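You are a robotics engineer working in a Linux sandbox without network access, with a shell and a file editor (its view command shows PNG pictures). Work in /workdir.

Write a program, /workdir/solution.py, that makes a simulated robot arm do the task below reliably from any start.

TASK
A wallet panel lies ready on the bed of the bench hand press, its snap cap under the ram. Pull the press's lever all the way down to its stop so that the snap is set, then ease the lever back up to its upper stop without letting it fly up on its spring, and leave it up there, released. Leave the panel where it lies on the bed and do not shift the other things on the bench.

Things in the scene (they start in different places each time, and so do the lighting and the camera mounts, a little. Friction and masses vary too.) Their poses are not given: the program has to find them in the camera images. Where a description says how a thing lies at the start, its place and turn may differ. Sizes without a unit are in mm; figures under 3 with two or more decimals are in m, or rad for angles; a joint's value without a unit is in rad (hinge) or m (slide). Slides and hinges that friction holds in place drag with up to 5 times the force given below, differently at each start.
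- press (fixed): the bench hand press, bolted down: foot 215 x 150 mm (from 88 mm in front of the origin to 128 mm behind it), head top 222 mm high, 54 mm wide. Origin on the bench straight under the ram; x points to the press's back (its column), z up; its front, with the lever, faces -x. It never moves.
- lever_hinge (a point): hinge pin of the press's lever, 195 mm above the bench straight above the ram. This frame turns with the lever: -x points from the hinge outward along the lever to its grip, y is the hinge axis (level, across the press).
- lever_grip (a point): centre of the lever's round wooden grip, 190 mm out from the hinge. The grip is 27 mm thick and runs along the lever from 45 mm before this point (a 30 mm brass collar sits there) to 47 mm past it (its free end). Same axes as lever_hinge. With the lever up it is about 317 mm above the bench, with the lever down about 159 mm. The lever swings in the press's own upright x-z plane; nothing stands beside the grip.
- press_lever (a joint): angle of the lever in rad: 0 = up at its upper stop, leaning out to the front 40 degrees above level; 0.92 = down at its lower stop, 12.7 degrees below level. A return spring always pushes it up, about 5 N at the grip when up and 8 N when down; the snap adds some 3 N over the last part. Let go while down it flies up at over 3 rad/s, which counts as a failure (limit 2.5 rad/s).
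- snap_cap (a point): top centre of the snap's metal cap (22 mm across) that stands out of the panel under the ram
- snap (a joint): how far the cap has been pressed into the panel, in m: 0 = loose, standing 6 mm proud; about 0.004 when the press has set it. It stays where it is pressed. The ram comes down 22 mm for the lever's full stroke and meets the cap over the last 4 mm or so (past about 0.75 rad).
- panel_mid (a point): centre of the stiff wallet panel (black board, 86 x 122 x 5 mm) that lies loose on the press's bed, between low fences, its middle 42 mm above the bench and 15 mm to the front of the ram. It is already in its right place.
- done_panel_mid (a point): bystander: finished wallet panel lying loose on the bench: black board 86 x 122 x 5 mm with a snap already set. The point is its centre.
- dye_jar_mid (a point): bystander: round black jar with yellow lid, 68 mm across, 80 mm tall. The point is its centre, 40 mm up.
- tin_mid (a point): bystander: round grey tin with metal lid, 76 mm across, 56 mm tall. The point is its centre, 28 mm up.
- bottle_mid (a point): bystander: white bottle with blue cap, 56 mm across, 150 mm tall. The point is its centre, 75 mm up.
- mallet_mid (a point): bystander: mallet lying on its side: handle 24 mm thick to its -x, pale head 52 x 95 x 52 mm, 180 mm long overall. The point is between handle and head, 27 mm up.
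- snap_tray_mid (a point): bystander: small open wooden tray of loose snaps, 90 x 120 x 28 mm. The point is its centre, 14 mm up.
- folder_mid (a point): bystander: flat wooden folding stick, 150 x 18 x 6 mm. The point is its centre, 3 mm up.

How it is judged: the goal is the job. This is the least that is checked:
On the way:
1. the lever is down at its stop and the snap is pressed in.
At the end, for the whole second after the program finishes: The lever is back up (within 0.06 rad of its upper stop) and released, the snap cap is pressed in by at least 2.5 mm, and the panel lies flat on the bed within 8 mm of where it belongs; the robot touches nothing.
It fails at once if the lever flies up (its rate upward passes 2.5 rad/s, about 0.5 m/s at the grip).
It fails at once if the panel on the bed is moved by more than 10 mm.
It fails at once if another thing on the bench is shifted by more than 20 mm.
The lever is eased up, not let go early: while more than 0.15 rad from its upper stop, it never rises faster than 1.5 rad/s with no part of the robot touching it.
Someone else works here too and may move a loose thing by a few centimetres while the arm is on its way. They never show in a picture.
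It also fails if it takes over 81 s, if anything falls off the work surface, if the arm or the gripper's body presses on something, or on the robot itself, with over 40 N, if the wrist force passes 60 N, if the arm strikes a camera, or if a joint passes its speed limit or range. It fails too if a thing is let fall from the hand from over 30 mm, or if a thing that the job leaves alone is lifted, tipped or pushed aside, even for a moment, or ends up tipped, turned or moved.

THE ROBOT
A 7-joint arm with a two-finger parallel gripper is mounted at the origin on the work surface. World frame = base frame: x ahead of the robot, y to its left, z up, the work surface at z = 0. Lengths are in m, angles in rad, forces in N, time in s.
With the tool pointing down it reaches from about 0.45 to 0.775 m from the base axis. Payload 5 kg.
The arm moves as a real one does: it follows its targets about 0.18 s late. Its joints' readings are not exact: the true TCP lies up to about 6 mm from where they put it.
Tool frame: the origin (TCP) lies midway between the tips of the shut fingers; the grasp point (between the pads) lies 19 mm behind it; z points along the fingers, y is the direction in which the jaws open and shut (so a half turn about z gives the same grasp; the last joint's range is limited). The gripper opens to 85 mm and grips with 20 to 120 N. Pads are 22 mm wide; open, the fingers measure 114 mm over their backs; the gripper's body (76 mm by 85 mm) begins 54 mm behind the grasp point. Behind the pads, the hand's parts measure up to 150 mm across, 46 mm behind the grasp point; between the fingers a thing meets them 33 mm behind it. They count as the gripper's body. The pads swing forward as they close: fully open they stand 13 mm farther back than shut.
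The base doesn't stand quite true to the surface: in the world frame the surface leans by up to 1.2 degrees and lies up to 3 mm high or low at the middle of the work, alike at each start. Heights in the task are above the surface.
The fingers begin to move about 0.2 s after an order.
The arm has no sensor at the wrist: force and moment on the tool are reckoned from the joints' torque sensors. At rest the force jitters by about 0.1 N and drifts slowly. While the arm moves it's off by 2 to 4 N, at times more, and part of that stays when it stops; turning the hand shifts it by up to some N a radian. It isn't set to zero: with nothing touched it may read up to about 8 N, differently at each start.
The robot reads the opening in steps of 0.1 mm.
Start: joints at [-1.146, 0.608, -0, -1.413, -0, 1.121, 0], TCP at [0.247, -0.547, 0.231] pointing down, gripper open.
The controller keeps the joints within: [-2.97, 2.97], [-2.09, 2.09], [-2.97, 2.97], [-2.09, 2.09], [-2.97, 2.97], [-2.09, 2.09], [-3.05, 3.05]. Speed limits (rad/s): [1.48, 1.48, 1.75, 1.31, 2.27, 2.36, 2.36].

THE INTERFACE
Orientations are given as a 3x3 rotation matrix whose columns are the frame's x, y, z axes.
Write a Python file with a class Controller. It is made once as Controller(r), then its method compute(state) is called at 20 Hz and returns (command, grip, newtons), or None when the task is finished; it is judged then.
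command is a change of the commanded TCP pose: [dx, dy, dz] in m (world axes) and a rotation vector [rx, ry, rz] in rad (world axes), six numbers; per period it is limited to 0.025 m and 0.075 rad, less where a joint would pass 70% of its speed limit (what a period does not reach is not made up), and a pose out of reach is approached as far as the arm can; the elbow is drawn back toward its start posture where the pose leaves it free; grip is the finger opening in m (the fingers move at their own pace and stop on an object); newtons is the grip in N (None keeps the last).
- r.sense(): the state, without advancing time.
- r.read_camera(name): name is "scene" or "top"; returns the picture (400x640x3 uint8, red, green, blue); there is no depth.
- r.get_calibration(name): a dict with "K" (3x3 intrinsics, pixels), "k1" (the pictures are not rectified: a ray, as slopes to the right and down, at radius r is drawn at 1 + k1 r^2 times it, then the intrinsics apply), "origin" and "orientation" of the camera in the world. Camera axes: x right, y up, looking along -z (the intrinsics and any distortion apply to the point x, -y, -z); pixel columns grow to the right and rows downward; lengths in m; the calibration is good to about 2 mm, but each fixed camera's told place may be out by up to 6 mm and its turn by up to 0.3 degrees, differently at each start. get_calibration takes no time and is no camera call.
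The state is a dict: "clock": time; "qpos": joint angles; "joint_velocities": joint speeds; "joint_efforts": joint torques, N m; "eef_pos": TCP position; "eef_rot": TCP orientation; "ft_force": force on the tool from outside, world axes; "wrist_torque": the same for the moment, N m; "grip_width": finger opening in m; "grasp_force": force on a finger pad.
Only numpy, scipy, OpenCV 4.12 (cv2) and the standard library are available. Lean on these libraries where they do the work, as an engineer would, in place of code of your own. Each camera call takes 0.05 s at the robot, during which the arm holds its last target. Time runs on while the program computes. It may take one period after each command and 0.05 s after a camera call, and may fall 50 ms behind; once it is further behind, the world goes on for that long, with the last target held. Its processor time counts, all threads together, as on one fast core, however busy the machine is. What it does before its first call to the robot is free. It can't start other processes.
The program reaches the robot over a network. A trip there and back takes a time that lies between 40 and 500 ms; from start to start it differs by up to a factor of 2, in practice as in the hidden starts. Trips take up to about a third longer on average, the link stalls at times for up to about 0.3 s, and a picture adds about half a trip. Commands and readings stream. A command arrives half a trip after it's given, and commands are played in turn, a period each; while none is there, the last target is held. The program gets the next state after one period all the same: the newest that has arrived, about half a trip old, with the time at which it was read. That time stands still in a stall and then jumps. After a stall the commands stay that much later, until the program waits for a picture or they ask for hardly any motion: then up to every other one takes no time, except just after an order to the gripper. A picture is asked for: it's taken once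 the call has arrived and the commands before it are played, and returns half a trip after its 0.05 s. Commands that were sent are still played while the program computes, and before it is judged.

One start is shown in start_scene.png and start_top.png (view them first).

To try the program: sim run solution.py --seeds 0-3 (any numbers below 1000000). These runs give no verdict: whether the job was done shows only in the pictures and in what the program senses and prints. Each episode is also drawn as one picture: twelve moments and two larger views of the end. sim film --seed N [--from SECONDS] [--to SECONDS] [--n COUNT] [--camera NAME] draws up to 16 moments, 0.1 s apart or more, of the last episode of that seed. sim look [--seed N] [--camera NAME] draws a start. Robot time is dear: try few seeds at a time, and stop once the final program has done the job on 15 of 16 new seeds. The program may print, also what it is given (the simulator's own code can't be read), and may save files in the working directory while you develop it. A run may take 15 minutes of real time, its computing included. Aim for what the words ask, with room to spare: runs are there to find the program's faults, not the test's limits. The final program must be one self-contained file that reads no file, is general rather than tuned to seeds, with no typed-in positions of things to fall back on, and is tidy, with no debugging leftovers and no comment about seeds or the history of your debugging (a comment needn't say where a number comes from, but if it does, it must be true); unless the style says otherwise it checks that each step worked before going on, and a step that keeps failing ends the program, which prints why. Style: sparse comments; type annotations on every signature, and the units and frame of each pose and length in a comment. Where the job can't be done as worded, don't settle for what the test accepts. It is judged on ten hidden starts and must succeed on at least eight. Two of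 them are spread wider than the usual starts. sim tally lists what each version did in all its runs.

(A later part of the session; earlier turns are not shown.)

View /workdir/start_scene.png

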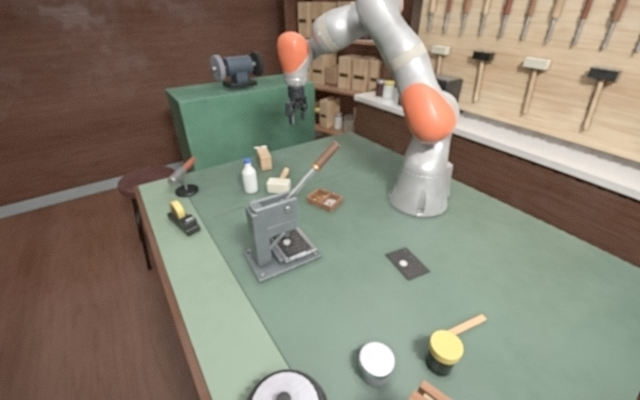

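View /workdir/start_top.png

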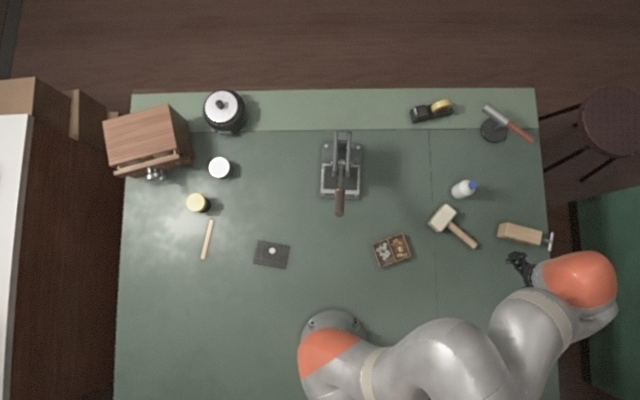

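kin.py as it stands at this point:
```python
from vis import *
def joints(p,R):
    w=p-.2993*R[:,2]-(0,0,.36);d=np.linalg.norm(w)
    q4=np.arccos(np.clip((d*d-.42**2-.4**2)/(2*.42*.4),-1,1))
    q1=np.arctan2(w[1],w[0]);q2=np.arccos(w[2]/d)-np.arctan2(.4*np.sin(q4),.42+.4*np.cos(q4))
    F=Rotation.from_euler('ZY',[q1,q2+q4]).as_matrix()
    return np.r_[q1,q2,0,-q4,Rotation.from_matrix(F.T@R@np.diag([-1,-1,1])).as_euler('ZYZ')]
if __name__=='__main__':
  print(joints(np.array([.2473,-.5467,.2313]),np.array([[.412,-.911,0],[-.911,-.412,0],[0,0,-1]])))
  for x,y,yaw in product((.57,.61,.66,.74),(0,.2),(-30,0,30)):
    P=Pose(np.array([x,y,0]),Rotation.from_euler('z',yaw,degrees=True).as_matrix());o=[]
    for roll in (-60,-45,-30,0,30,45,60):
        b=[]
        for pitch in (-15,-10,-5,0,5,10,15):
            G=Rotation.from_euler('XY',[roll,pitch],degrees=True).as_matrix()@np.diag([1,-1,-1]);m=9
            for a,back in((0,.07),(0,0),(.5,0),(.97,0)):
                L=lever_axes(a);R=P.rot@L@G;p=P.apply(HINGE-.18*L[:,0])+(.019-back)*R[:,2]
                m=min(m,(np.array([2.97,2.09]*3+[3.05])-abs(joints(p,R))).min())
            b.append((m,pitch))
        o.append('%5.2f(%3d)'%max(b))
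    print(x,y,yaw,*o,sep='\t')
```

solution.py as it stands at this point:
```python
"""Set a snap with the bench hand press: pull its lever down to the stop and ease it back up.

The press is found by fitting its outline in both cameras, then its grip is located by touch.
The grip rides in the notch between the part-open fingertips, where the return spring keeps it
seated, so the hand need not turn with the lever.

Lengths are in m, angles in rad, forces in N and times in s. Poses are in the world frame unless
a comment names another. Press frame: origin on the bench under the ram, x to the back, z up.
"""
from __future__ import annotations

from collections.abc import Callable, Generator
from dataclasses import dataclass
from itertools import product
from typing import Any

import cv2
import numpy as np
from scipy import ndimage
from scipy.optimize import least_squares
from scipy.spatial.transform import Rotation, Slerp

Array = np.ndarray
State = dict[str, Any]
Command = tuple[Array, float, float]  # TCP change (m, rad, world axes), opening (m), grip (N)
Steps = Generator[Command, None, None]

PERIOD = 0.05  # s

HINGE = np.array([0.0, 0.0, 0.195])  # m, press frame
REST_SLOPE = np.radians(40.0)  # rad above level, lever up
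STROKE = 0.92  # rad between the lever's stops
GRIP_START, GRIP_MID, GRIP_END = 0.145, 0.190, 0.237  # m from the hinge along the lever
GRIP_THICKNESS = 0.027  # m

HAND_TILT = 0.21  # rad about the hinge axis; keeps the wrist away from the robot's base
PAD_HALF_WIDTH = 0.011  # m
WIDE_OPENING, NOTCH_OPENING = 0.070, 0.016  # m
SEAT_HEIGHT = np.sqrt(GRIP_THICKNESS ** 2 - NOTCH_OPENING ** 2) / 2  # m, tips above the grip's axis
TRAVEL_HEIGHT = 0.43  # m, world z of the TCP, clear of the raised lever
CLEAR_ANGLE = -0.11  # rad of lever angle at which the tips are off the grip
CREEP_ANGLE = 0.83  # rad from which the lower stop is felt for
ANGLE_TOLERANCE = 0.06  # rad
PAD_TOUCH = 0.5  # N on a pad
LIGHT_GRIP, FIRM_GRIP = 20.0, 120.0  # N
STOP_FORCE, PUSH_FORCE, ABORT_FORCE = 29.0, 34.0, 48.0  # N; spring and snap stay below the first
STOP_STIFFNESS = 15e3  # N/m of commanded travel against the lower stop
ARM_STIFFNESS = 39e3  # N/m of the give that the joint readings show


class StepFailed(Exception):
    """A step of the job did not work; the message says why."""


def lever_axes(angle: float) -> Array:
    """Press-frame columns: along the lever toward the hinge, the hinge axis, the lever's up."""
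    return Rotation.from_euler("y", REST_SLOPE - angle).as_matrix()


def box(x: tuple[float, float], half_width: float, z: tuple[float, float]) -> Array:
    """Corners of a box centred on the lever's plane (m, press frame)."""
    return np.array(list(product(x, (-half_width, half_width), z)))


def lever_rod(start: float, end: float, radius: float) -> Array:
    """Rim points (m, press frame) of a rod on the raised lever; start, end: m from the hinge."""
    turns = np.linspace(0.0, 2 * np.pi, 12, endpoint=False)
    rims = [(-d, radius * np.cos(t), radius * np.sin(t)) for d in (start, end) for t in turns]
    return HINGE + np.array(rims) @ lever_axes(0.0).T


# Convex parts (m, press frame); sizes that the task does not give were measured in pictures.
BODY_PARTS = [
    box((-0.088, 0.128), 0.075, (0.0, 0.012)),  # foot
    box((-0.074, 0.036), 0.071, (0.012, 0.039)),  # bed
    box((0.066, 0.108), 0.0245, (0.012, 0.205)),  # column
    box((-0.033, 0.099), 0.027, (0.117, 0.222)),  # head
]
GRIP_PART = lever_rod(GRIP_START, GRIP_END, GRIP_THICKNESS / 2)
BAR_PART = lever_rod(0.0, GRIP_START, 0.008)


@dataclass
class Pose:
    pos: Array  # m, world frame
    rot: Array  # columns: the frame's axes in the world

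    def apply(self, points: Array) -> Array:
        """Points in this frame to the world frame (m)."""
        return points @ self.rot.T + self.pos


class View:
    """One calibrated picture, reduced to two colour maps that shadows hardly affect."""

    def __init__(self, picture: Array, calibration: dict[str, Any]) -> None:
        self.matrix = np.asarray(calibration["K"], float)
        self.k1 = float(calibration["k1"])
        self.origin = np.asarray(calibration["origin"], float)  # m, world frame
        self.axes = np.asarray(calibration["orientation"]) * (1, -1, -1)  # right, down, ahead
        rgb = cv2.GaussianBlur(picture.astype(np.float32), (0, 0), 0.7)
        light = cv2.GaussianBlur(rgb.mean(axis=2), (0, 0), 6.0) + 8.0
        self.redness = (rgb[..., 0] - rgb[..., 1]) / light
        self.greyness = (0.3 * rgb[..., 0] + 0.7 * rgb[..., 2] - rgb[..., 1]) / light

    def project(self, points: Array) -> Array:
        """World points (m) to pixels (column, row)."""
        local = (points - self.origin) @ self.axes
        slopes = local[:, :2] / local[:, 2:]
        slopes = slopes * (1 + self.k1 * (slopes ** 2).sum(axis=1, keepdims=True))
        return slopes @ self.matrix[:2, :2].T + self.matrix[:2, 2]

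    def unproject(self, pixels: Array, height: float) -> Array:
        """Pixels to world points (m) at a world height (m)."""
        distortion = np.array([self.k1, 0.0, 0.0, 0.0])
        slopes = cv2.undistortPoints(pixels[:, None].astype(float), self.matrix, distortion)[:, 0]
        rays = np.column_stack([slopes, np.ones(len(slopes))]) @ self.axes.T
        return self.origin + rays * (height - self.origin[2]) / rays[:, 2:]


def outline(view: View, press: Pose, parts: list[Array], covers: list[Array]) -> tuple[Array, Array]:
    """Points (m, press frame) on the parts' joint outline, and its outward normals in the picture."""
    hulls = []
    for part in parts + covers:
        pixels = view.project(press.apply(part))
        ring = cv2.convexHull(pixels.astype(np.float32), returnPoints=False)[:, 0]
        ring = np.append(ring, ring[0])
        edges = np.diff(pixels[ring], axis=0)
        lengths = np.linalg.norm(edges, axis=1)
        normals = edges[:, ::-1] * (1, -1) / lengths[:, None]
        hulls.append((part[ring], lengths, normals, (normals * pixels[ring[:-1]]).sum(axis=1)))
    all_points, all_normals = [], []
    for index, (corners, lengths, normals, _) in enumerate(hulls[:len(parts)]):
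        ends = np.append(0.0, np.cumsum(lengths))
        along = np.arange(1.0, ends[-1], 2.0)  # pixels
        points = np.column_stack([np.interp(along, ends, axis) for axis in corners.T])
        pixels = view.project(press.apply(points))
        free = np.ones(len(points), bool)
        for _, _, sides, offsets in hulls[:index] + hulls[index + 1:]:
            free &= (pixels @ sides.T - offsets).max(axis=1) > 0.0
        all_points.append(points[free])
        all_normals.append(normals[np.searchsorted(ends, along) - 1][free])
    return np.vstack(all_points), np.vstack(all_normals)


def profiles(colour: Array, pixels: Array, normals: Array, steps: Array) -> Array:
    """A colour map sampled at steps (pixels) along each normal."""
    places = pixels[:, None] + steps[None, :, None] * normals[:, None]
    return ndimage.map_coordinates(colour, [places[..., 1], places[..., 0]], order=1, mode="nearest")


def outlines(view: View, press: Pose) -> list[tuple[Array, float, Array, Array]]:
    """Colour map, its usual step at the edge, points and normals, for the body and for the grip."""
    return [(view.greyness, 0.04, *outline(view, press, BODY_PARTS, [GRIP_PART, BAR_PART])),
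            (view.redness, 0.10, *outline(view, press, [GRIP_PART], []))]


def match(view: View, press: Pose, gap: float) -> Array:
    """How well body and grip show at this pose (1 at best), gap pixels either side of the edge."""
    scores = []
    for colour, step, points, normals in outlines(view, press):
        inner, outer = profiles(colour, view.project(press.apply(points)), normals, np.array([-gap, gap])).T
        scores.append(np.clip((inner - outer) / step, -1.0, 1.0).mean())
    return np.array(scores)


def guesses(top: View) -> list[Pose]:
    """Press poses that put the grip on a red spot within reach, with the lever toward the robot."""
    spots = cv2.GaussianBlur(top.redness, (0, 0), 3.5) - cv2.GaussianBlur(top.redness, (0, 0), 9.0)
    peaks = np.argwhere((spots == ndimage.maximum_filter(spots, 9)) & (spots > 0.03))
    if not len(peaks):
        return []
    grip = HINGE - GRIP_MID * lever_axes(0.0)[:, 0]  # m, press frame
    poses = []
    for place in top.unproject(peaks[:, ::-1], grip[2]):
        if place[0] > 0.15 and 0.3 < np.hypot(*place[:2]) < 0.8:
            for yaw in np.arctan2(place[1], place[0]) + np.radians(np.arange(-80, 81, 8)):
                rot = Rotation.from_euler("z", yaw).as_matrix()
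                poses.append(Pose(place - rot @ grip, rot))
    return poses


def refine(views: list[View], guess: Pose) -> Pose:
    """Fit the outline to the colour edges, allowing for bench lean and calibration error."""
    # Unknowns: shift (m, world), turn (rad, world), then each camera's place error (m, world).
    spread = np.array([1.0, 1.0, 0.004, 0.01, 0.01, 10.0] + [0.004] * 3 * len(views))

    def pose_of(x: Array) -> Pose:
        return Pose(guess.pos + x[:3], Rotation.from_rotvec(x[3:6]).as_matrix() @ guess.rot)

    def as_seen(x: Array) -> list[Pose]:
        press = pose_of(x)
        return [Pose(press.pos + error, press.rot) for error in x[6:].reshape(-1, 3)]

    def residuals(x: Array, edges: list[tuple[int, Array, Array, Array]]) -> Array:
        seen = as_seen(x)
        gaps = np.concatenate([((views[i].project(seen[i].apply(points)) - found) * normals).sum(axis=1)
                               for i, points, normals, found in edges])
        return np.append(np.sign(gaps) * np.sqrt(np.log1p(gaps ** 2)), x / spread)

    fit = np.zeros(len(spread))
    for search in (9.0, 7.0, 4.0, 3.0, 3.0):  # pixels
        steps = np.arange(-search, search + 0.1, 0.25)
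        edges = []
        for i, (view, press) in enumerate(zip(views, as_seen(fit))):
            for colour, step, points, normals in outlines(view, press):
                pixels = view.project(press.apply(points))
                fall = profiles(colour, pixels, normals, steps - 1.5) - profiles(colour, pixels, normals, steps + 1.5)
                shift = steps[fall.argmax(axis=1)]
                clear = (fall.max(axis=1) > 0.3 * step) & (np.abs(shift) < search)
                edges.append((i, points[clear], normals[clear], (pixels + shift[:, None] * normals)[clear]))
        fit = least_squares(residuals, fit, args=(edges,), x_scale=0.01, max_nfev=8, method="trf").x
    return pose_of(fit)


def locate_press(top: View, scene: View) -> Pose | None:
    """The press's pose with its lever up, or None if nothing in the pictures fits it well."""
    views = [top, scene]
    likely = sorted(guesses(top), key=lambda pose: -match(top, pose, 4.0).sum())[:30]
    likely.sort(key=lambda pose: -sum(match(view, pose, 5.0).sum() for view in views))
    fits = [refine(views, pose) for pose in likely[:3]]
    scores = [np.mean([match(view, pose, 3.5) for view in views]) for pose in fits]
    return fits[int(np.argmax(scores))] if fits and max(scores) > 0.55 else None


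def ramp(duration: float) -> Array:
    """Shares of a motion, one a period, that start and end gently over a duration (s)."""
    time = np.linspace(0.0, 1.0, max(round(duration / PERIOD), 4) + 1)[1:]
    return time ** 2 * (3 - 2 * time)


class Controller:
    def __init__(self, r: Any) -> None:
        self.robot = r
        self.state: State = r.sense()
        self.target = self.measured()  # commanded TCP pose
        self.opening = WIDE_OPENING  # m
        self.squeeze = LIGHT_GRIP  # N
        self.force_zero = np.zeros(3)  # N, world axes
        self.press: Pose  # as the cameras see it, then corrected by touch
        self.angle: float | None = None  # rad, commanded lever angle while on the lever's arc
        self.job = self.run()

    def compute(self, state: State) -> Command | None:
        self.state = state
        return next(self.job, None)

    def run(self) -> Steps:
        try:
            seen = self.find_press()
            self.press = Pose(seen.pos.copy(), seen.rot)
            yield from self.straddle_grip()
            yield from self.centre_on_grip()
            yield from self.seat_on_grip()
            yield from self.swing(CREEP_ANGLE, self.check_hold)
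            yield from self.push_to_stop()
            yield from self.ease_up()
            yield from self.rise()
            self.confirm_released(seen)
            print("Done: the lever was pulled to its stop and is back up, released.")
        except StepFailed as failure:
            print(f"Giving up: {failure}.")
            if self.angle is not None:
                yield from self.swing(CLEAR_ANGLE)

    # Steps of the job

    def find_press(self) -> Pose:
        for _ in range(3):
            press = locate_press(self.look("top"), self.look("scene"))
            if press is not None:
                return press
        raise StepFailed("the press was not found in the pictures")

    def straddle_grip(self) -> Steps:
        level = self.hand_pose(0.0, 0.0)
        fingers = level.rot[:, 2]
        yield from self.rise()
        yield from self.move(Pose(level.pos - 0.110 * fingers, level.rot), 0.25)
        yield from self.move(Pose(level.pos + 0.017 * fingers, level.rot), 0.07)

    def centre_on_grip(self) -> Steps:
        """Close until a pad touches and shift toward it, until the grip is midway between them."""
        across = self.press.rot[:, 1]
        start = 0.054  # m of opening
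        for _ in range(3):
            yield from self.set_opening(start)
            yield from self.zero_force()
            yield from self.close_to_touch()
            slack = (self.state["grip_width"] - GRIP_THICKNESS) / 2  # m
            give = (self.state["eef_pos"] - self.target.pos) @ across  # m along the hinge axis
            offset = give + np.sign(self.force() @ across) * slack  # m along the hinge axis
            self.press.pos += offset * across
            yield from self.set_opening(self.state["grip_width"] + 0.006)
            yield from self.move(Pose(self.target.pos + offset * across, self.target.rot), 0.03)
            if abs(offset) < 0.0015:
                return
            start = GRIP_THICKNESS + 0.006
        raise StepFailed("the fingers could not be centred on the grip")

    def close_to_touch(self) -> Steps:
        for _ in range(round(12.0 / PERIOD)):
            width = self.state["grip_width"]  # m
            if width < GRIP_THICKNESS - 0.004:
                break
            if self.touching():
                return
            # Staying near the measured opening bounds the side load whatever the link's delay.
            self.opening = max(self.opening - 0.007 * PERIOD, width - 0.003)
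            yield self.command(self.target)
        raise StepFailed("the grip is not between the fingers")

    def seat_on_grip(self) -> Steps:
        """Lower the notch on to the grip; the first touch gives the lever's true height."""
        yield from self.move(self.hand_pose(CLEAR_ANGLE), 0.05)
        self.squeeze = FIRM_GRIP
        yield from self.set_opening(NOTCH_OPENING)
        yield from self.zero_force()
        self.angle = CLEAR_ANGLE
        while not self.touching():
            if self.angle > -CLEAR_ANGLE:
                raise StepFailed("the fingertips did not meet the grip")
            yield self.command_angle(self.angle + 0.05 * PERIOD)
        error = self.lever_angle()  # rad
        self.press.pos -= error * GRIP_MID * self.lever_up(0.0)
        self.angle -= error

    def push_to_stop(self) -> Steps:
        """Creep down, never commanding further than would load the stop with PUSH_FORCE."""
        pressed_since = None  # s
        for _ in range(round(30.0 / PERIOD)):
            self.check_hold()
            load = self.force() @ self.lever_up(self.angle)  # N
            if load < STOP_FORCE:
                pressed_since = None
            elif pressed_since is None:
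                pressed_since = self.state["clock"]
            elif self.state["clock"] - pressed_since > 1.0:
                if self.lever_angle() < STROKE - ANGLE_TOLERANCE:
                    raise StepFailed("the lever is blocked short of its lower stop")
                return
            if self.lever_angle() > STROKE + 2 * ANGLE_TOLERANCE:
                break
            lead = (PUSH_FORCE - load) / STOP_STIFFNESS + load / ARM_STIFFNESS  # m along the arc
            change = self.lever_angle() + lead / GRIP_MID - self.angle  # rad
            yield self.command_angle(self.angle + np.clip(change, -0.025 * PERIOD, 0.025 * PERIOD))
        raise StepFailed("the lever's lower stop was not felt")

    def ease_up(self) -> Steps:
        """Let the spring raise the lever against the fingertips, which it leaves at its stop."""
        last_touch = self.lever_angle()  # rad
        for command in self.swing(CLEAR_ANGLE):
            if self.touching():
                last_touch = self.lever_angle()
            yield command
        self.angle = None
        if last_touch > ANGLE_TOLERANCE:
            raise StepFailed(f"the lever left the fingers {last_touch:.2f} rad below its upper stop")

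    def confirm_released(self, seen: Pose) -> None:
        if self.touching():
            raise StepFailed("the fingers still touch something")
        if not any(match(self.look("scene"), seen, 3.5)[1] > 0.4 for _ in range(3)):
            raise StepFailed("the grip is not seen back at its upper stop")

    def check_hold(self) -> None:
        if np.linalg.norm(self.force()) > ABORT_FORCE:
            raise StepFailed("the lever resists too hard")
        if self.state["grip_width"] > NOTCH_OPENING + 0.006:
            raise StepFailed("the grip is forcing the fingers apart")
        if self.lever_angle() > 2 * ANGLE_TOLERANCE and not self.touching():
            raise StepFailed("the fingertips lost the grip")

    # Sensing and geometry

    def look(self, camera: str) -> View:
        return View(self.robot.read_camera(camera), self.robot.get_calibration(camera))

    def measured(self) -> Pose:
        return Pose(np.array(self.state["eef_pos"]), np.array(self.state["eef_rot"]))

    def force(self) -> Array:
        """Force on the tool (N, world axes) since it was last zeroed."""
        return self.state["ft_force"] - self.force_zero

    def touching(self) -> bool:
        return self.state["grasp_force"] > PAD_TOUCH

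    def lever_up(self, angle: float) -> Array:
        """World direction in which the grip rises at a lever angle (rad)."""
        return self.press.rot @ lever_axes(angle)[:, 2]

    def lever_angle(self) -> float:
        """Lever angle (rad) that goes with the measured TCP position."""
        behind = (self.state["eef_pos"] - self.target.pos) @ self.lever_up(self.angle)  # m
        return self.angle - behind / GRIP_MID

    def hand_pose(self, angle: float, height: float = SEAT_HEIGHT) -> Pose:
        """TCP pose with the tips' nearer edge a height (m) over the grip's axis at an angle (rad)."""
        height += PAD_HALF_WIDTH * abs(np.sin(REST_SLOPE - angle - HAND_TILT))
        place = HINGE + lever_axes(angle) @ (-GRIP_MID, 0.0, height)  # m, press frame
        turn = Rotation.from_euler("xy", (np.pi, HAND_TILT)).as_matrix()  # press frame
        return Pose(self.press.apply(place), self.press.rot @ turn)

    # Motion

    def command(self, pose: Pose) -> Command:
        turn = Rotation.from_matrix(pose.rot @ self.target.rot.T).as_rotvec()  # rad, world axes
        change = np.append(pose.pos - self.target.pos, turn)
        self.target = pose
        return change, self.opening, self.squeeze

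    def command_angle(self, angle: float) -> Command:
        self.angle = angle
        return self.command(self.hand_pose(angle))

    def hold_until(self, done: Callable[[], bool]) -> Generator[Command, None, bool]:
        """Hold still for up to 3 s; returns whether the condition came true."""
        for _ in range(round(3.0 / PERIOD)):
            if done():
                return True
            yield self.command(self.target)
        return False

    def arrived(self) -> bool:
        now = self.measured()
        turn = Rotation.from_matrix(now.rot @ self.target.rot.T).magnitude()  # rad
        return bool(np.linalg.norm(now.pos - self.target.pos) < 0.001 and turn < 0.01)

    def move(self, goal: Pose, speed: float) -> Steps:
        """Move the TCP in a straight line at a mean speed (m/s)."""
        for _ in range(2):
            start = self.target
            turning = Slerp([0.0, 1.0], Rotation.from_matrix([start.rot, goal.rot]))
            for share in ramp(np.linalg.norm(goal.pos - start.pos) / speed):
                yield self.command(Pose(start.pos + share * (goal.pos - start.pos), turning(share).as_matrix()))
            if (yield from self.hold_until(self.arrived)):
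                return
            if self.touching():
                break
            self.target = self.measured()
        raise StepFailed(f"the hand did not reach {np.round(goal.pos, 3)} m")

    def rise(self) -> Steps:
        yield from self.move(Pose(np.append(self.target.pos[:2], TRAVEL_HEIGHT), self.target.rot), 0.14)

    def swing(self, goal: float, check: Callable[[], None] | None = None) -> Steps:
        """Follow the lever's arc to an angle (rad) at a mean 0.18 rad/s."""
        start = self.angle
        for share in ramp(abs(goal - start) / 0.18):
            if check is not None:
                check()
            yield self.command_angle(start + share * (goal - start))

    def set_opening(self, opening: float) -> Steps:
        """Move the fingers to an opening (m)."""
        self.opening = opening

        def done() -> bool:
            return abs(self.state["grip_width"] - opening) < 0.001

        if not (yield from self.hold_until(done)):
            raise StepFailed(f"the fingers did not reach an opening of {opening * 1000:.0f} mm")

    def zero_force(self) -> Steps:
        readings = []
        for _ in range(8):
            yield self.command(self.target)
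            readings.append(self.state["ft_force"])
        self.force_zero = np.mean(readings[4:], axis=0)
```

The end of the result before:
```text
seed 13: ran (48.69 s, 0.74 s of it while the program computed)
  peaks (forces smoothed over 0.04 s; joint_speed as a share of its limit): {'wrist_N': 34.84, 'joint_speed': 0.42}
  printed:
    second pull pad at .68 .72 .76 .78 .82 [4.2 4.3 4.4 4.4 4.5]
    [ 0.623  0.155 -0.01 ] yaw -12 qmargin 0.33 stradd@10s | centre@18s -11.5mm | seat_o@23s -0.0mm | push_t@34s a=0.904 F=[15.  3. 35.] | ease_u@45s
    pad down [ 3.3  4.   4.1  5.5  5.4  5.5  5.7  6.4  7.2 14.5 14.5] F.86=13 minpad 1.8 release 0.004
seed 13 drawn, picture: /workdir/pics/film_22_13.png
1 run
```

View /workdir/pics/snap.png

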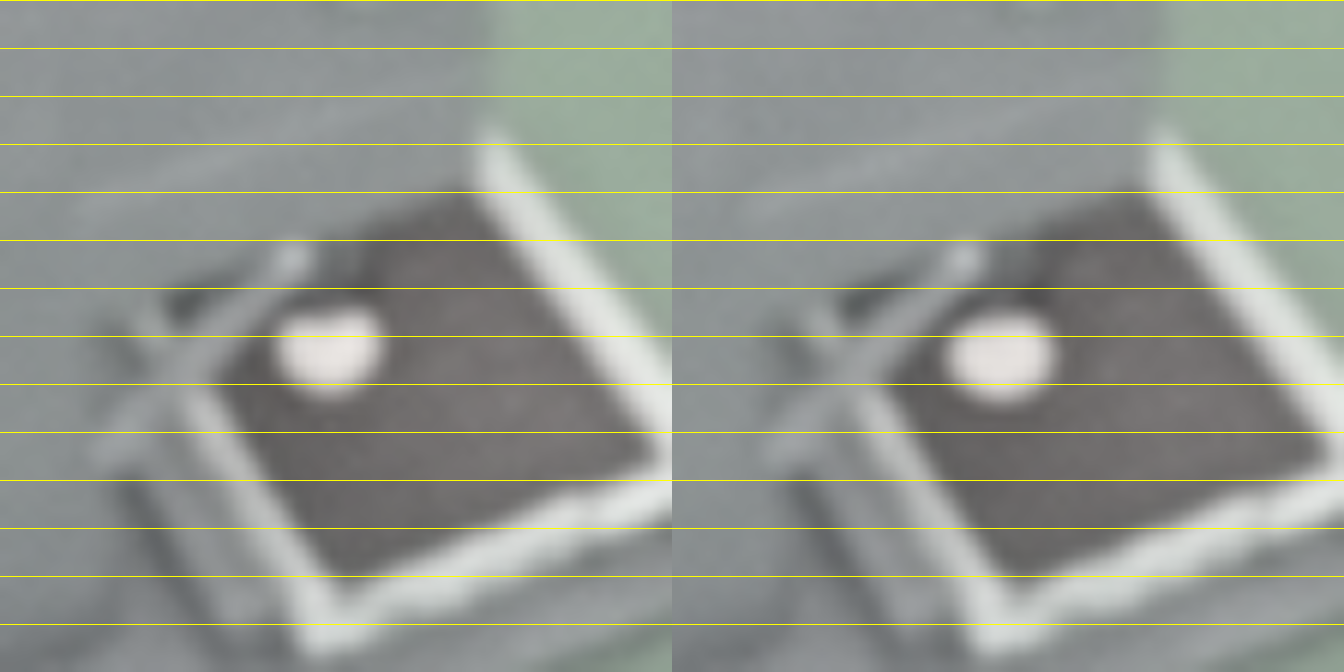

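```bash
cd /workdir; python3 - <<'E'
s=open('solution.py').read()
s=s.replace("start = 0.054  # m of opening","start = 0.060  # m of opening")
s=s.replace('''short of its lower stop")
                return''','''short of its lower stop")
                print(f"Lower stop felt at {self.lever_angle():.2f} rad with {load:.0f} N.")
                return''')
s=s.replace("# Convex parts (m, press frame); sizes that the task does not give were measured in pictures.","# Convex parts that make up the press's outline (m, press frame).")
s=s.replace(', max_nfev=8, method="trf")',', max_nfev=8)')
open('solution.py','w').write(s)
E
python3 - <<'E'
from solution import *
from kin import joints
import types
w=[]
for x,y,yaw in product((.56,.58,.66,.75),(-.26,0,.26),(-40,0,40)):
    o=types.SimpleNamespace(press=Pose(np.array([x,y,0]),Rotation.from_euler('z',yaw,degrees=True).as_matrix()))
    P=[Controller.hand_pose(o,a) for a in(-.11,0,.5,.75,.95)];P.append(Pose(P[1].pos-.1*P[1].rot[:,2],P[1].rot))
    w.append((round(min((np.array([2.97,2.09]*3+[3.05])-abs(joints(p.pos,p.rot))).min() for p in P),2),x,y,yaw,round(min(-joints(p.pos,p.rot)[3] for p in P),2)))
print(np.array(sorted(w)[:6]));print(np.array(sorted(w,key=lambda a:a[4])[:9]))
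E
```

```text
[[-1.3e-01  7.5e-01 -2.6e-01  0.0e+00  0.0e+00]
 [-1.3e-01  7.5e-01  2.6e-01  0.0e+00  0.0e+00]
 [-1.2e-01  7.5e-01 -2.6e-01 -4.0e+01  0.0e+00]
 [-1.2e-01  7.5e-01  2.6e-01  4.0e+01  0.0e+00]
 [-1.0e-02  7.5e-01 -2.6e-01  4.0e+01  0.0e+00]
 [-1.0e-02  7.5e-01  2.6e-01 -4.0e+01  0.0e+00]]
[[-1.2e-01  7.5e-01 -2.6e-01 -4.0e+01  0.0e+00]
 [-1.3e-01  7.5e-01 -2.6e-01  0.0e+00  0.0e+00]
 [-1.0e-02  7.5e-01 -2.6e-01  4.0e+01  0.0e+00]
 [-1.0e-02  7.5e-01  2.6e-01 -4.0e+01  0.0e+00]
 [-1.3e-01  7.5e-01  2.6e-01  0.0e+00  0.0e+00]
 [-1.2e-01  7.5e-01  2.6e-01  4.0e+01  0.0e+00]
 [ 1.4e-01  7.5e-01  0.0e+00 -4.0e+01  4.8e-01]
 [ 1.4e-01  7.5e-01  0.0e+00  4.0e+01  4.8e-01]
 [ 1.3e-01  7.5e-01  0.0e+00  0.0e+00  5.8e-01]]
```

```bash
cd /workdir; python3 - <<'E'
s=open('solution.py').read()
s=s.replace("HAND_TILT = 0.21  # rad about the hinge axis; keeps the wrist away from the robot's base\n","""# The hand leans about the hinge axis, more for a near press, to keep the wrist well within reach.
PRESS_DISTANCES, HAND_TILTS = (0.66, 0.78), (0.21, 0.08)  # m from the base axis, rad
""")
s=s.replace("TRAVEL_HEIGHT = 0.43","TRAVEL_HEIGHT = 0.40").replace("level.pos - 0.110 * fingers","level.pos - 0.075 * fingers")
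s=s.replace("        height += PAD_HALF_WIDTH * abs(np.sin(REST_SLOPE - angle - HAND_TILT))","        tilt = np.interp(np.hypot(*self.press.pos[:2]), PRESS_DISTANCES, HAND_TILTS)  # rad\n        height += PAD_HALF_WIDTH * abs(np.sin(REST_SLOPE - angle - tilt))").replace("(np.pi, HAND_TILT)","(np.pi, tilt)")
open('solution.py','w').write(s)
E
python3 - <<'E'
from solution import *
from kin import joints
import types
np.set_printoptions(suppress=True)
w=[]
for x,y,yaw in product((.56,.58,.66,.7,.75),(-.26,0,.26),(-40,0,40)):
    o=types.SimpleNamespace(press=Pose(np.array([x,y,0]),Rotation.from_euler('z',yaw,degrees=True).as_matrix()))
    P=[Controller.hand_pose(o,a) for a in(-.11,0,.5,.75,.95)];P.append(Pose(P[1].pos-.067*P[1].rot[:,2],P[1].rot));P.append(Pose(np.r_[P[0].pos[:2],.4],P[0].rot))
    w.append((round(min((np.array([2.97,2.09]*3+[3.05])-abs(joints(p.pos,p.rot))).min() for p in P),2),x,y,yaw,round(min(-joints(p.pos,p.rot)[3] for p in P),2)))
print(np.array(sorted(w)[:5]));print(np.array(sorted(w,key=lambda a:a[4])[:3]))
E
sim run solution.py --seeds 100-107
```

```text
[[  0.06   0.75  -0.26  40.     0.  ]
 [  0.06   0.75   0.26 -40.     0.  ]
 [  0.09   0.56   0.     0.     1.49]
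 [  0.15   0.58   0.     0.     1.43]
 [  0.2    0.56   0.   -40.     1.44]]
[[  0.06   0.75  -0.26  40.     0.  ]
 [  0.06   0.75   0.26 -40.     0.  ]
 [  0.33   0.7   -0.26  40.     0.58]]
seed 100: ran (43.33 s, 0.65 s of it while the program computed)
  peaks (forces smoothed over 0.04 s; joint_speed as a share of its limit): {'wrist_N': 39.62, 'joint_speed': 0.4}
  printed:
    Lower stop felt at 0.94 rad with 35 N.
    Done: the lever was pulled to its stop and is back up, released.
seed 101: ran (47.04 s, 0.74 s of it while the program computed)
  peaks (forces smoothed over 0.04 s; joint_speed as a share of its limit): {'wrist_N': 38.47, 'joint_speed': 0.39}
  printed:
    Lower stop felt at 0.92 rad with 36 N.
    Done: the lever was pulled to its stop and is back up, released.
seed 102: ran (43.7 s, 0.66 s of it while the program computed)
  peaks (forces smoothed over 0.04 s; joint_speed as a share of its limit): {'wrist_N': 46.51, 'joint_speed': 0.38}
  printed:
    Lower stop felt at 0.93 rad with 37 N.
    Done: the lever was pulled to its stop and is back up, released.
seed 103: ran (48.33 s, 0.79 s of it while the program computed)
  peaks (forces smoothed over 0.04 s; joint_speed as a share of its limit): {'wrist_N': 40.68, 'joint_speed': 0.4}
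  printed:
    Lower stop felt at 0.94 rad with 39 N.
    Done: the lever was pulled to its stop and is back up, released.
seed 104: ran (41.3 s, 0.75 s of it while the program computed)
  peaks (forces smoothed over 0.04 s; joint_speed as a share of its limit): {'wrist_N': 34.67, 'joint_speed': 0.4}
  printed:
    Lower stop felt at 0.94 rad with 33 N.
    Done: the lever was pulled to its stop and is back up, released.
seed 105: ran (49.48 s, 0.72 s of it while the program computed)
  peaks (forces smoothed over 0.04 s; joint_speed as a share of its limit): {'wrist_N': 37.85, 'joint_speed': 0.42}
  printed:
    Lower stop felt at 0.94 rad with 35 N.
    Done: the lever was pulled to its stop and is back up, released.
seed 106: ran (44.45 s, 0.76 s of it while the program computed)
  peaks (forces smoothed over 0.04 s; joint_speed as a share of its limit): {'wrist_N': 32.86, 'joint_speed': 0.38}
  printed:
    Lower stop felt at 0.92 rad with 34 N.
    Done: the lever was pulled to its stop and is back up, released.
seed 107: ran (48.43 s, 0.86 s of it while the program computed)
  peaks (forces smoothed over 0.04 s; joint_speed as a share of its limit): {'wrist_N': 37.16, 'joint_speed': 0.4}
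  printed:
    Lower stop felt at 0.93 rad with 35 N.
    Done: the lever was pulled to its stop and is back up, released.
seed 100 drawn, picture: /workdir/pics/film_30_100.png
seed 101 drawn, picture: /workdir/pics/film_30_101.png
seed 102 drawn, picture: /workdir/pics/film_30_102.png
seed 103 drawn, picture: /workdir/pics/film_30_103.png
seed 104 drawn, picture: /workdir/pics/film_30_104.png
seed 105 drawn, picture: /workdir/pics/film_30_105.png
seed 106 drawn, picture: /workdir/pics/film_30_106.png
seed 107 drawn, picture: /workdir/pics/film_30_107.png
8 run
```

```bash
cd /workdir; cat solution.py - > dev.py <<'E'

_C=Controller
class Controller(_C):
    n=0
    def compute(s,st):
        o=super().compute(st);s.n+=1
        if s.angle is None and s.touching() and s.n%4==0: print('pinch',st['clock'],s.force().round(0))
        if s.angle is not None and s.lever_angle()>.905 and s.n%3==0: print('%.2f cmd %.2f meas %.2f'%(st['clock'],(s.angle-.92)*190,(s.lever_angle()-.92)*190),(s.force()@s.press.rot@lever_axes(s.angle)).round(1),round(st['grasp_force'],1))
        return o
E
sim run dev.py --seeds 102
```

```text
seed 102: ran (43.7 s, 0.66 s of it while the program computed)
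  peaks (forces smoothed over 0.04 s; joint_speed as a share of its limit): {'wrist_N': 46.51, 'joint_speed': 0.38}
  printed:
    pinch 16.775 [-0. -4.  2.]
    pinch 16.975 [-1. -8.  3.]
    pinch 17.1583 [-2. -9.  4.]
    32.41 cmd -0.74 meas -2.60 [ 8.5 -2.8  9.6] 6.0
    32.58 cmd -0.14 meas -2.00 [ 8.1 -3.   9.6] 6.0
    32.71 cmd 0.35 meas -1.52 [ 8.4 -2.9  9.6] 6.0
    32.88 cmd 0.92 meas -0.95 [ 8.8 -2.5  9.4] 6.0
    33.02 cmd 1.41 meas -0.46 [ 8.8 -2.6  9.7] 6.1
    33.17 cmd 2.04 meas 0.16 [ 8.8 -2.7  9.2] 6.1
    33.31 cmd 2.56 meas 0.68 [ 8.9 -2.8  9.2] 6.1
    33.46 cmd 2.98 meas 1.12 [ 8.7 -2.7  9.6] 6.1
    33.62 cmd 3.40 meas 1.67 [ 9.3 -2.9 13. ] 7.4
    33.77 cmd 3.47 meas 2.12 [ 9.5 -0.6 22.6] 13.1
    33.91 cmd 3.41 meas 2.39 [10.3 -1.  30.4] 15.8
    34.08 cmd 3.13 meas 2.58 [10.2 -4.5 42. ] 22.8
    34.21 cmd 3.08 meas 2.64 [10.5 -4.6 44.5] 23.8
    34.38 cmd 3.07 meas 2.62 [10.2 -4.8 44.4] 23.7
    34.52 cmd 3.14 meas 2.52 [ 9.8 -4.5 40. ] 22.1
    34.67 cmd 3.18 meas 2.46 [ 9.7 -4.4 37.6] 21.1
    34.79 cmd 3.20 meas 2.45 [ 9.6 -4.3 36.9] 20.9
    Lower stop felt at 0.93 rad with 37 N.
    34.97 cmd 3.02 meas 2.46 [ 9.6 -4.3 37.9] 21.3
    35.12 cmd 2.12 meas 2.44 [ 9.5 -4.3 39. ] 21.7
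    35.27 cmd 0.48 meas 2.36 [ 9.3 -4.3 39.6] 21.9
    35.42 cmd -1.83 meas 2.13 [ 8.4 -4.2 35.7] 20.4
    35.52 cmd -4.80 meas 1.72 [ 7.1 -3.8 27. ] 16.9
    35.69 cmd -8.37 meas 0.68 [ 4.2 -2.1  7.3] 7.1
    35.86 cmd -12.51 meas -1.46 [ 3.2 -1.1  5.1] 6.4
    Done: the lever was pulled to its stop and is back up, released.
seed 102 drawn, picture: /workdir/pics/film_31_102.png
1 run
```

```bash
cd /workdir; sed -i 's/^STOP_STIFFNESS = 15e3/STOP_STIFFNESS = 23e3/; s/^ARM_STIFFNESS = 39e3/ARM_STIFFNESS = 48e3/; s/= 29.0, 34.0, 48.0/= 26.0, 34.0, 48.0/; s/^CREEP_ANGLE = 0.83/CREEP_ANGLE = 0.84/' solution.py; sim run solution.py --seeds 200-205 | grep -v drawn
```

```text
seed 200: ran (54.79 s, 0.62 s of it while the program computed)
  peaks (forces smoothed over 0.04 s; joint_speed as a share of its limit): {'wrist_N': 31.61, 'joint_speed': 0.4}
  printed:
    Lower stop felt at 0.94 rad with 31 N.
    Done: the lever was pulled to its stop and is back up, released.
seed 201: ran (52.98 s, 0.64 s of it while the program computed)
  peaks (forces smoothed over 0.04 s; joint_speed as a share of its limit): {'wrist_N': 35.33, 'joint_speed': 0.39}
  printed:
    Lower stop felt at 0.94 rad with 36 N.
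    Done: the lever was pulled to its stop and is back up, released.
seed 202: ran (51.09 s, 0.77 s of it while the program computed)
  peaks (forces smoothed over 0.04 s; joint_speed as a share of its limit): {'wrist_N': 37.78, 'joint_speed': 0.37}
  printed:
    Lower stop felt at 0.93 rad with 37 N.
    Done: the lever was pulled to its stop and is back up, released.
seed 203: ran (49.27 s, 0.78 s of it while the program computed)
  peaks (forces smoothed over 0.04 s; joint_speed as a share of its limit): {'wrist_N': 31.15, 'joint_speed': 0.4}
  printed:
    Lower stop felt at 0.93 rad with 31 N.
    Done: the lever was pulled to its stop and is back up, released.
seed 204: ran (47.72 s, 0.71 s of it while the program computed)
  peaks (forces smoothed over 0.04 s; joint_speed as a share of its limit): {'wrist_N': 29.58, 'joint_speed': 0.42}
  printed:
    Lower stop felt at 0.92 rad with 30 N.
    Done: the lever was pulled to its stop and is back up, released.
seed 205: ran (47.35 s, 0.84 s of it while the program computed)
  peaks (forces smoothed over 0.04 s; joint_speed as a share of its limit): {'wrist_N': 30.47, 'joint_speed': 0.38}
  printed:
    Lower stop felt at 0.93 rad with 32 N.
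    Done: the lever was pulled to its stop and is back up, released.
6 run
```

```bash
cd /workdir; sim run solution.py --seeds 206-215 | grep -v drawn; sim tally; cp $(ls -t pics/film_*_215.png|head -1) pics/last.png; sed -n 1,60p solution.py
```

View /workdir/pics/last.png

```text
seed 206: ran (49.69 s, 0.65 s of it while the program computed)
  peaks (forces smoothed over 0.04 s; joint_speed as a share of its limit): {'wrist_N': 34.99, 'joint_speed': 0.39}
  printed:
    Lower stop felt at 0.95 rad with 37 N.
    Done: the lever was pulled to its stop and is back up, released.
seed 207: ran (51.32 s, 0.82 s of it while the program computed)
  peaks (forces smoothed over 0.04 s; joint_speed as a share of its limit): {'wrist_N': 34.06, 'joint_speed': 0.39}
  printed:
    Lower stop felt at 0.96 rad with 36 N.
    Done: the lever was pulled to its stop and is back up, released.
seed 208: ran (50.2 s, 0.76 s of it while the program computed)
  peaks (forces smoothed over 0.04 s; joint_speed as a share of its limit): {'wrist_N': 32.91, 'joint_speed': 0.43}
  printed:
    Lower stop felt at 0.94 rad with 33 N.
    Done: the lever was pulled to its stop and is back up, released.
seed 209: ran (47.9 s, 0.72 s of it while the program computed)
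  peaks (forces smoothed over 0.04 s; joint_speed as a share of its limit): {'wrist_N': 35.05, 'joint_speed': 0.41}
  printed:
    Lower stop felt at 0.94 rad with 36 N.
    Done: the lever was pulled to its stop and is back up, released.
seed 210: ran (46.68 s, 0.78 s of it while the program computed)
  peaks (forces smoothed over 0.04 s; joint_speed as a share of its limit): {'wrist_N': 35.85, 'joint_speed': 0.4}
  printed:
    Lower stop felt at 0.93 rad with 35 N.
    Done: the lever was pulled to its stop and is back up, released.
seed 211: ran (46.56 s, 0.76 s of it while the program computed)
  peaks (forces smoothed over 0.04 s; joint_speed as a share of its limit): {'wrist_N': 33.92, 'joint_speed': 0.41}
  printed:
    Lower stop felt at 0.94 rad with 33 N.
    Done: the lever was pulled to its stop and is back up, released.
seed 212: ran (42.79 s, 0.68 s of it while the program computed)
  peaks (forces smoothed over 0.04 s; joint_speed as a share of its limit): {'wrist_N': 37.09, 'joint_speed': 0.38}
  printed:
    Lower stop felt at 0.94 rad with 37 N.
    Done: the lever was pulled to its stop and is back up, released.
seed 213: ran (46.61 s, 0.75 s of it while the program computed)
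  peaks (forces smoothed over 0.04 s; joint_speed as a share of its limit): {'wrist_N': 38.62, 'joint_speed': 0.4}
  printed:
    Lower stop felt at 0.95 rad with 39 N.
    Done: the lever was pulled to its stop and is back up, released.
seed 214: ran (53.88 s, 0.61 s of it while the program computed)
  peaks (forces smoothed over 0.04 s; joint_speed as a share of its limit): {'wrist_N': 30.54, 'joint_speed': 0.41}
  printed:
    Lower stop felt at 0.93 rad with 30 N.
    Done: the lever was pulled to its stop and is back up, released.
seed 215: ran (44.52 s, 0.72 s of it while the program computed)
  peaks (forces smoothed over 0.04 s; joint_speed as a share of its limit): {'wrist_N': 31.02, 'joint_speed': 0.39}
  printed:
    Lower stop felt at 0.92 rad with 30 N.
    Done: the lever was pulled to its stop and is back up, released.
10 run
version 1, grab.py: 2 runs, on seeds 0-1; peak wrist force 0 N, highest fall 0 mm, largest shift of a thing to be left alone 0 mm
version 2, grab.py: 14 runs, on seeds 2-15; peak wrist force 0 N, highest fall 0 mm, largest shift of a thing to be left alone 0 mm
version 3, exp.py: 1 runs, on seeds 1; peak wrist force 59 N, highest fall 0 mm, largest shift of a thing to be left alone 0 mm
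version 4, dev.py: 4 runs, on seeds 0-3; peak wrist force 43 N, highest fall 0 mm, largest shift of a thing to be left alone 0 mm
version 5, stress.py: 1 runs, on seeds 13; peak wrist force 35 N, highest fall 0 mm, largest shift of a thing to be left alone 0 mm
version 6, solution.py: 8 runs, on seeds 100-107; peak wrist force 46 N, highest fall 0 mm, largest shift of a thing to be left alone 0 mm
version 7, dev.py: 1 runs, on seeds 102; peak wrist force 46 N, highest fall 0 mm, largest shift of a thing to be left alone 0 mm
version 8, solution.py as it stands: 16 runs, on seeds 200-215; peak wrist force 39 N, highest fall 0 mm, largest shift of a thing to be left alone 0 mm
"""Set a snap with the bench hand press: pull its lever down to the stop and ease it back up.

The press is found by fitting its outline in both cameras, then its grip is located by touch.
The grip rides in the notch between the part-open fingertips, where the return spring keeps it
seated, so the hand need not turn with the lever.

Lengths are in m, angles in rad, forces in N and times in s. Poses are in the world frame unless
a comment names another. Press frame: origin on the bench under the ram, x to the back, z up.
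"""
from __future__ import annotations

from collections.abc import Callable, Generator
from dataclasses import dataclass
from itertools import product
from typing import Any

import cv2
import numpy as np
from scipy import ndimage
from scipy.optimize import least_squares
from scipy.spatial.transform import Rotation, Slerp

Array = np.ndarray
State = dict[str, Any]
Command = tuple[Array, float, float]  # TCP change (m, rad, world axes), opening (m), grip (N)
Steps = Generator[Command, None, None]

PERIOD = 0.05  # s

HINGE = np.array([0.0, 0.0, 0.195])  # m, press frame
REST_SLOPE = np.radians(40.0)  # rad above level, lever up
STROKE = 0.92  # rad between the lever's stops
GRIP_START, GRIP_MID, GRIP_END = 0.145, 0.190, 0.237  # m from the hinge along the lever
GRIP_THICKNESS = 0.027  # m

# The hand leans about the hinge axis, more for a near press, to keep the wrist well within reach.
PRESS_DISTANCES, HAND_TILTS = (0.66, 0.78), (0.21, 0.08)  # m from the base axis, rad
PAD_HALF_WIDTH = 0.011  # m
WIDE_OPENING, NOTCH_OPENING = 0.070, 0.016  # m
SEAT_HEIGHT = np.sqrt(GRIP_THICKNESS ** 2 - NOTCH_OPENING ** 2) / 2  # m, tips above the grip's axis
TRAVEL_HEIGHT = 0.40  # m, world z of the TCP, clear of the raised lever
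CLEAR_ANGLE = -0.11  # rad of lever angle at which the tips are off the grip
CREEP_ANGLE = 0.84  # rad from which the lower stop is felt for
ANGLE_TOLERANCE = 0.06  # rad
PAD_TOUCH = 0.5  # N on a pad
LIGHT_GRIP, FIRM_GRIP = 20.0, 120.0  # N
STOP_FORCE, PUSH_FORCE, ABORT_FORCE = 26.0, 34.0, 48.0  # N; spring and snap stay below the first
STOP_STIFFNESS = 23e3  # N/m of commanded travel against the lower stop
ARM_STIFFNESS = 48e3  # N/m of the give that the joint readings show


class StepFailed(Exception):
    """A step of the job did not work; the message says why."""


def lever_axes(angle: float) -> Array:
    """Press-frame columns: along the lever toward the hinge, the hinge axis, the lever's up."""
    return Rotation.from_euler("y", REST_SLOPE - angle).as_matrix()
```

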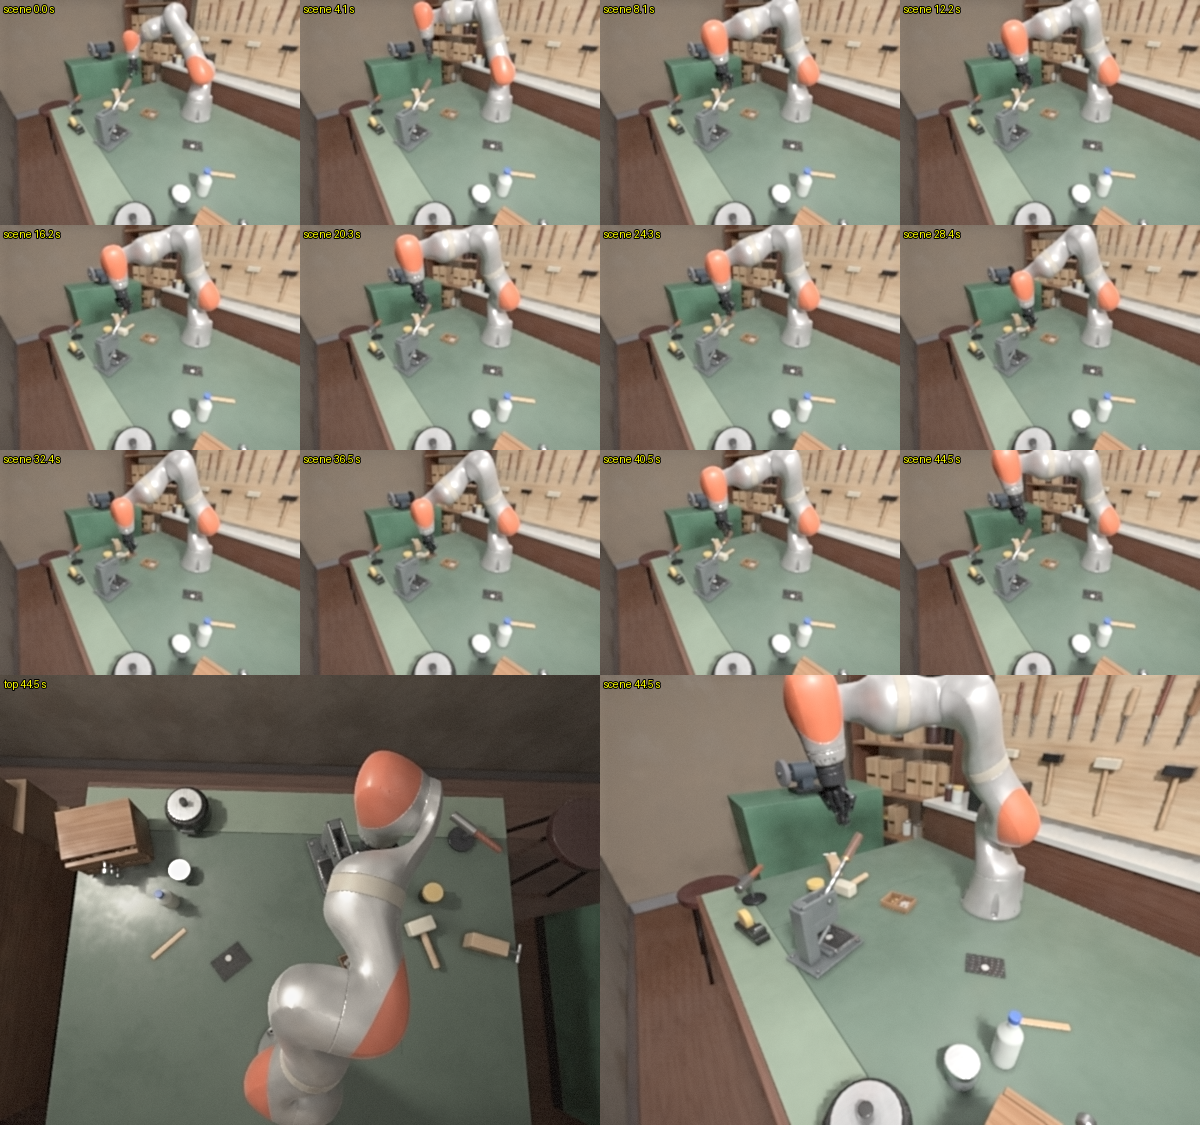

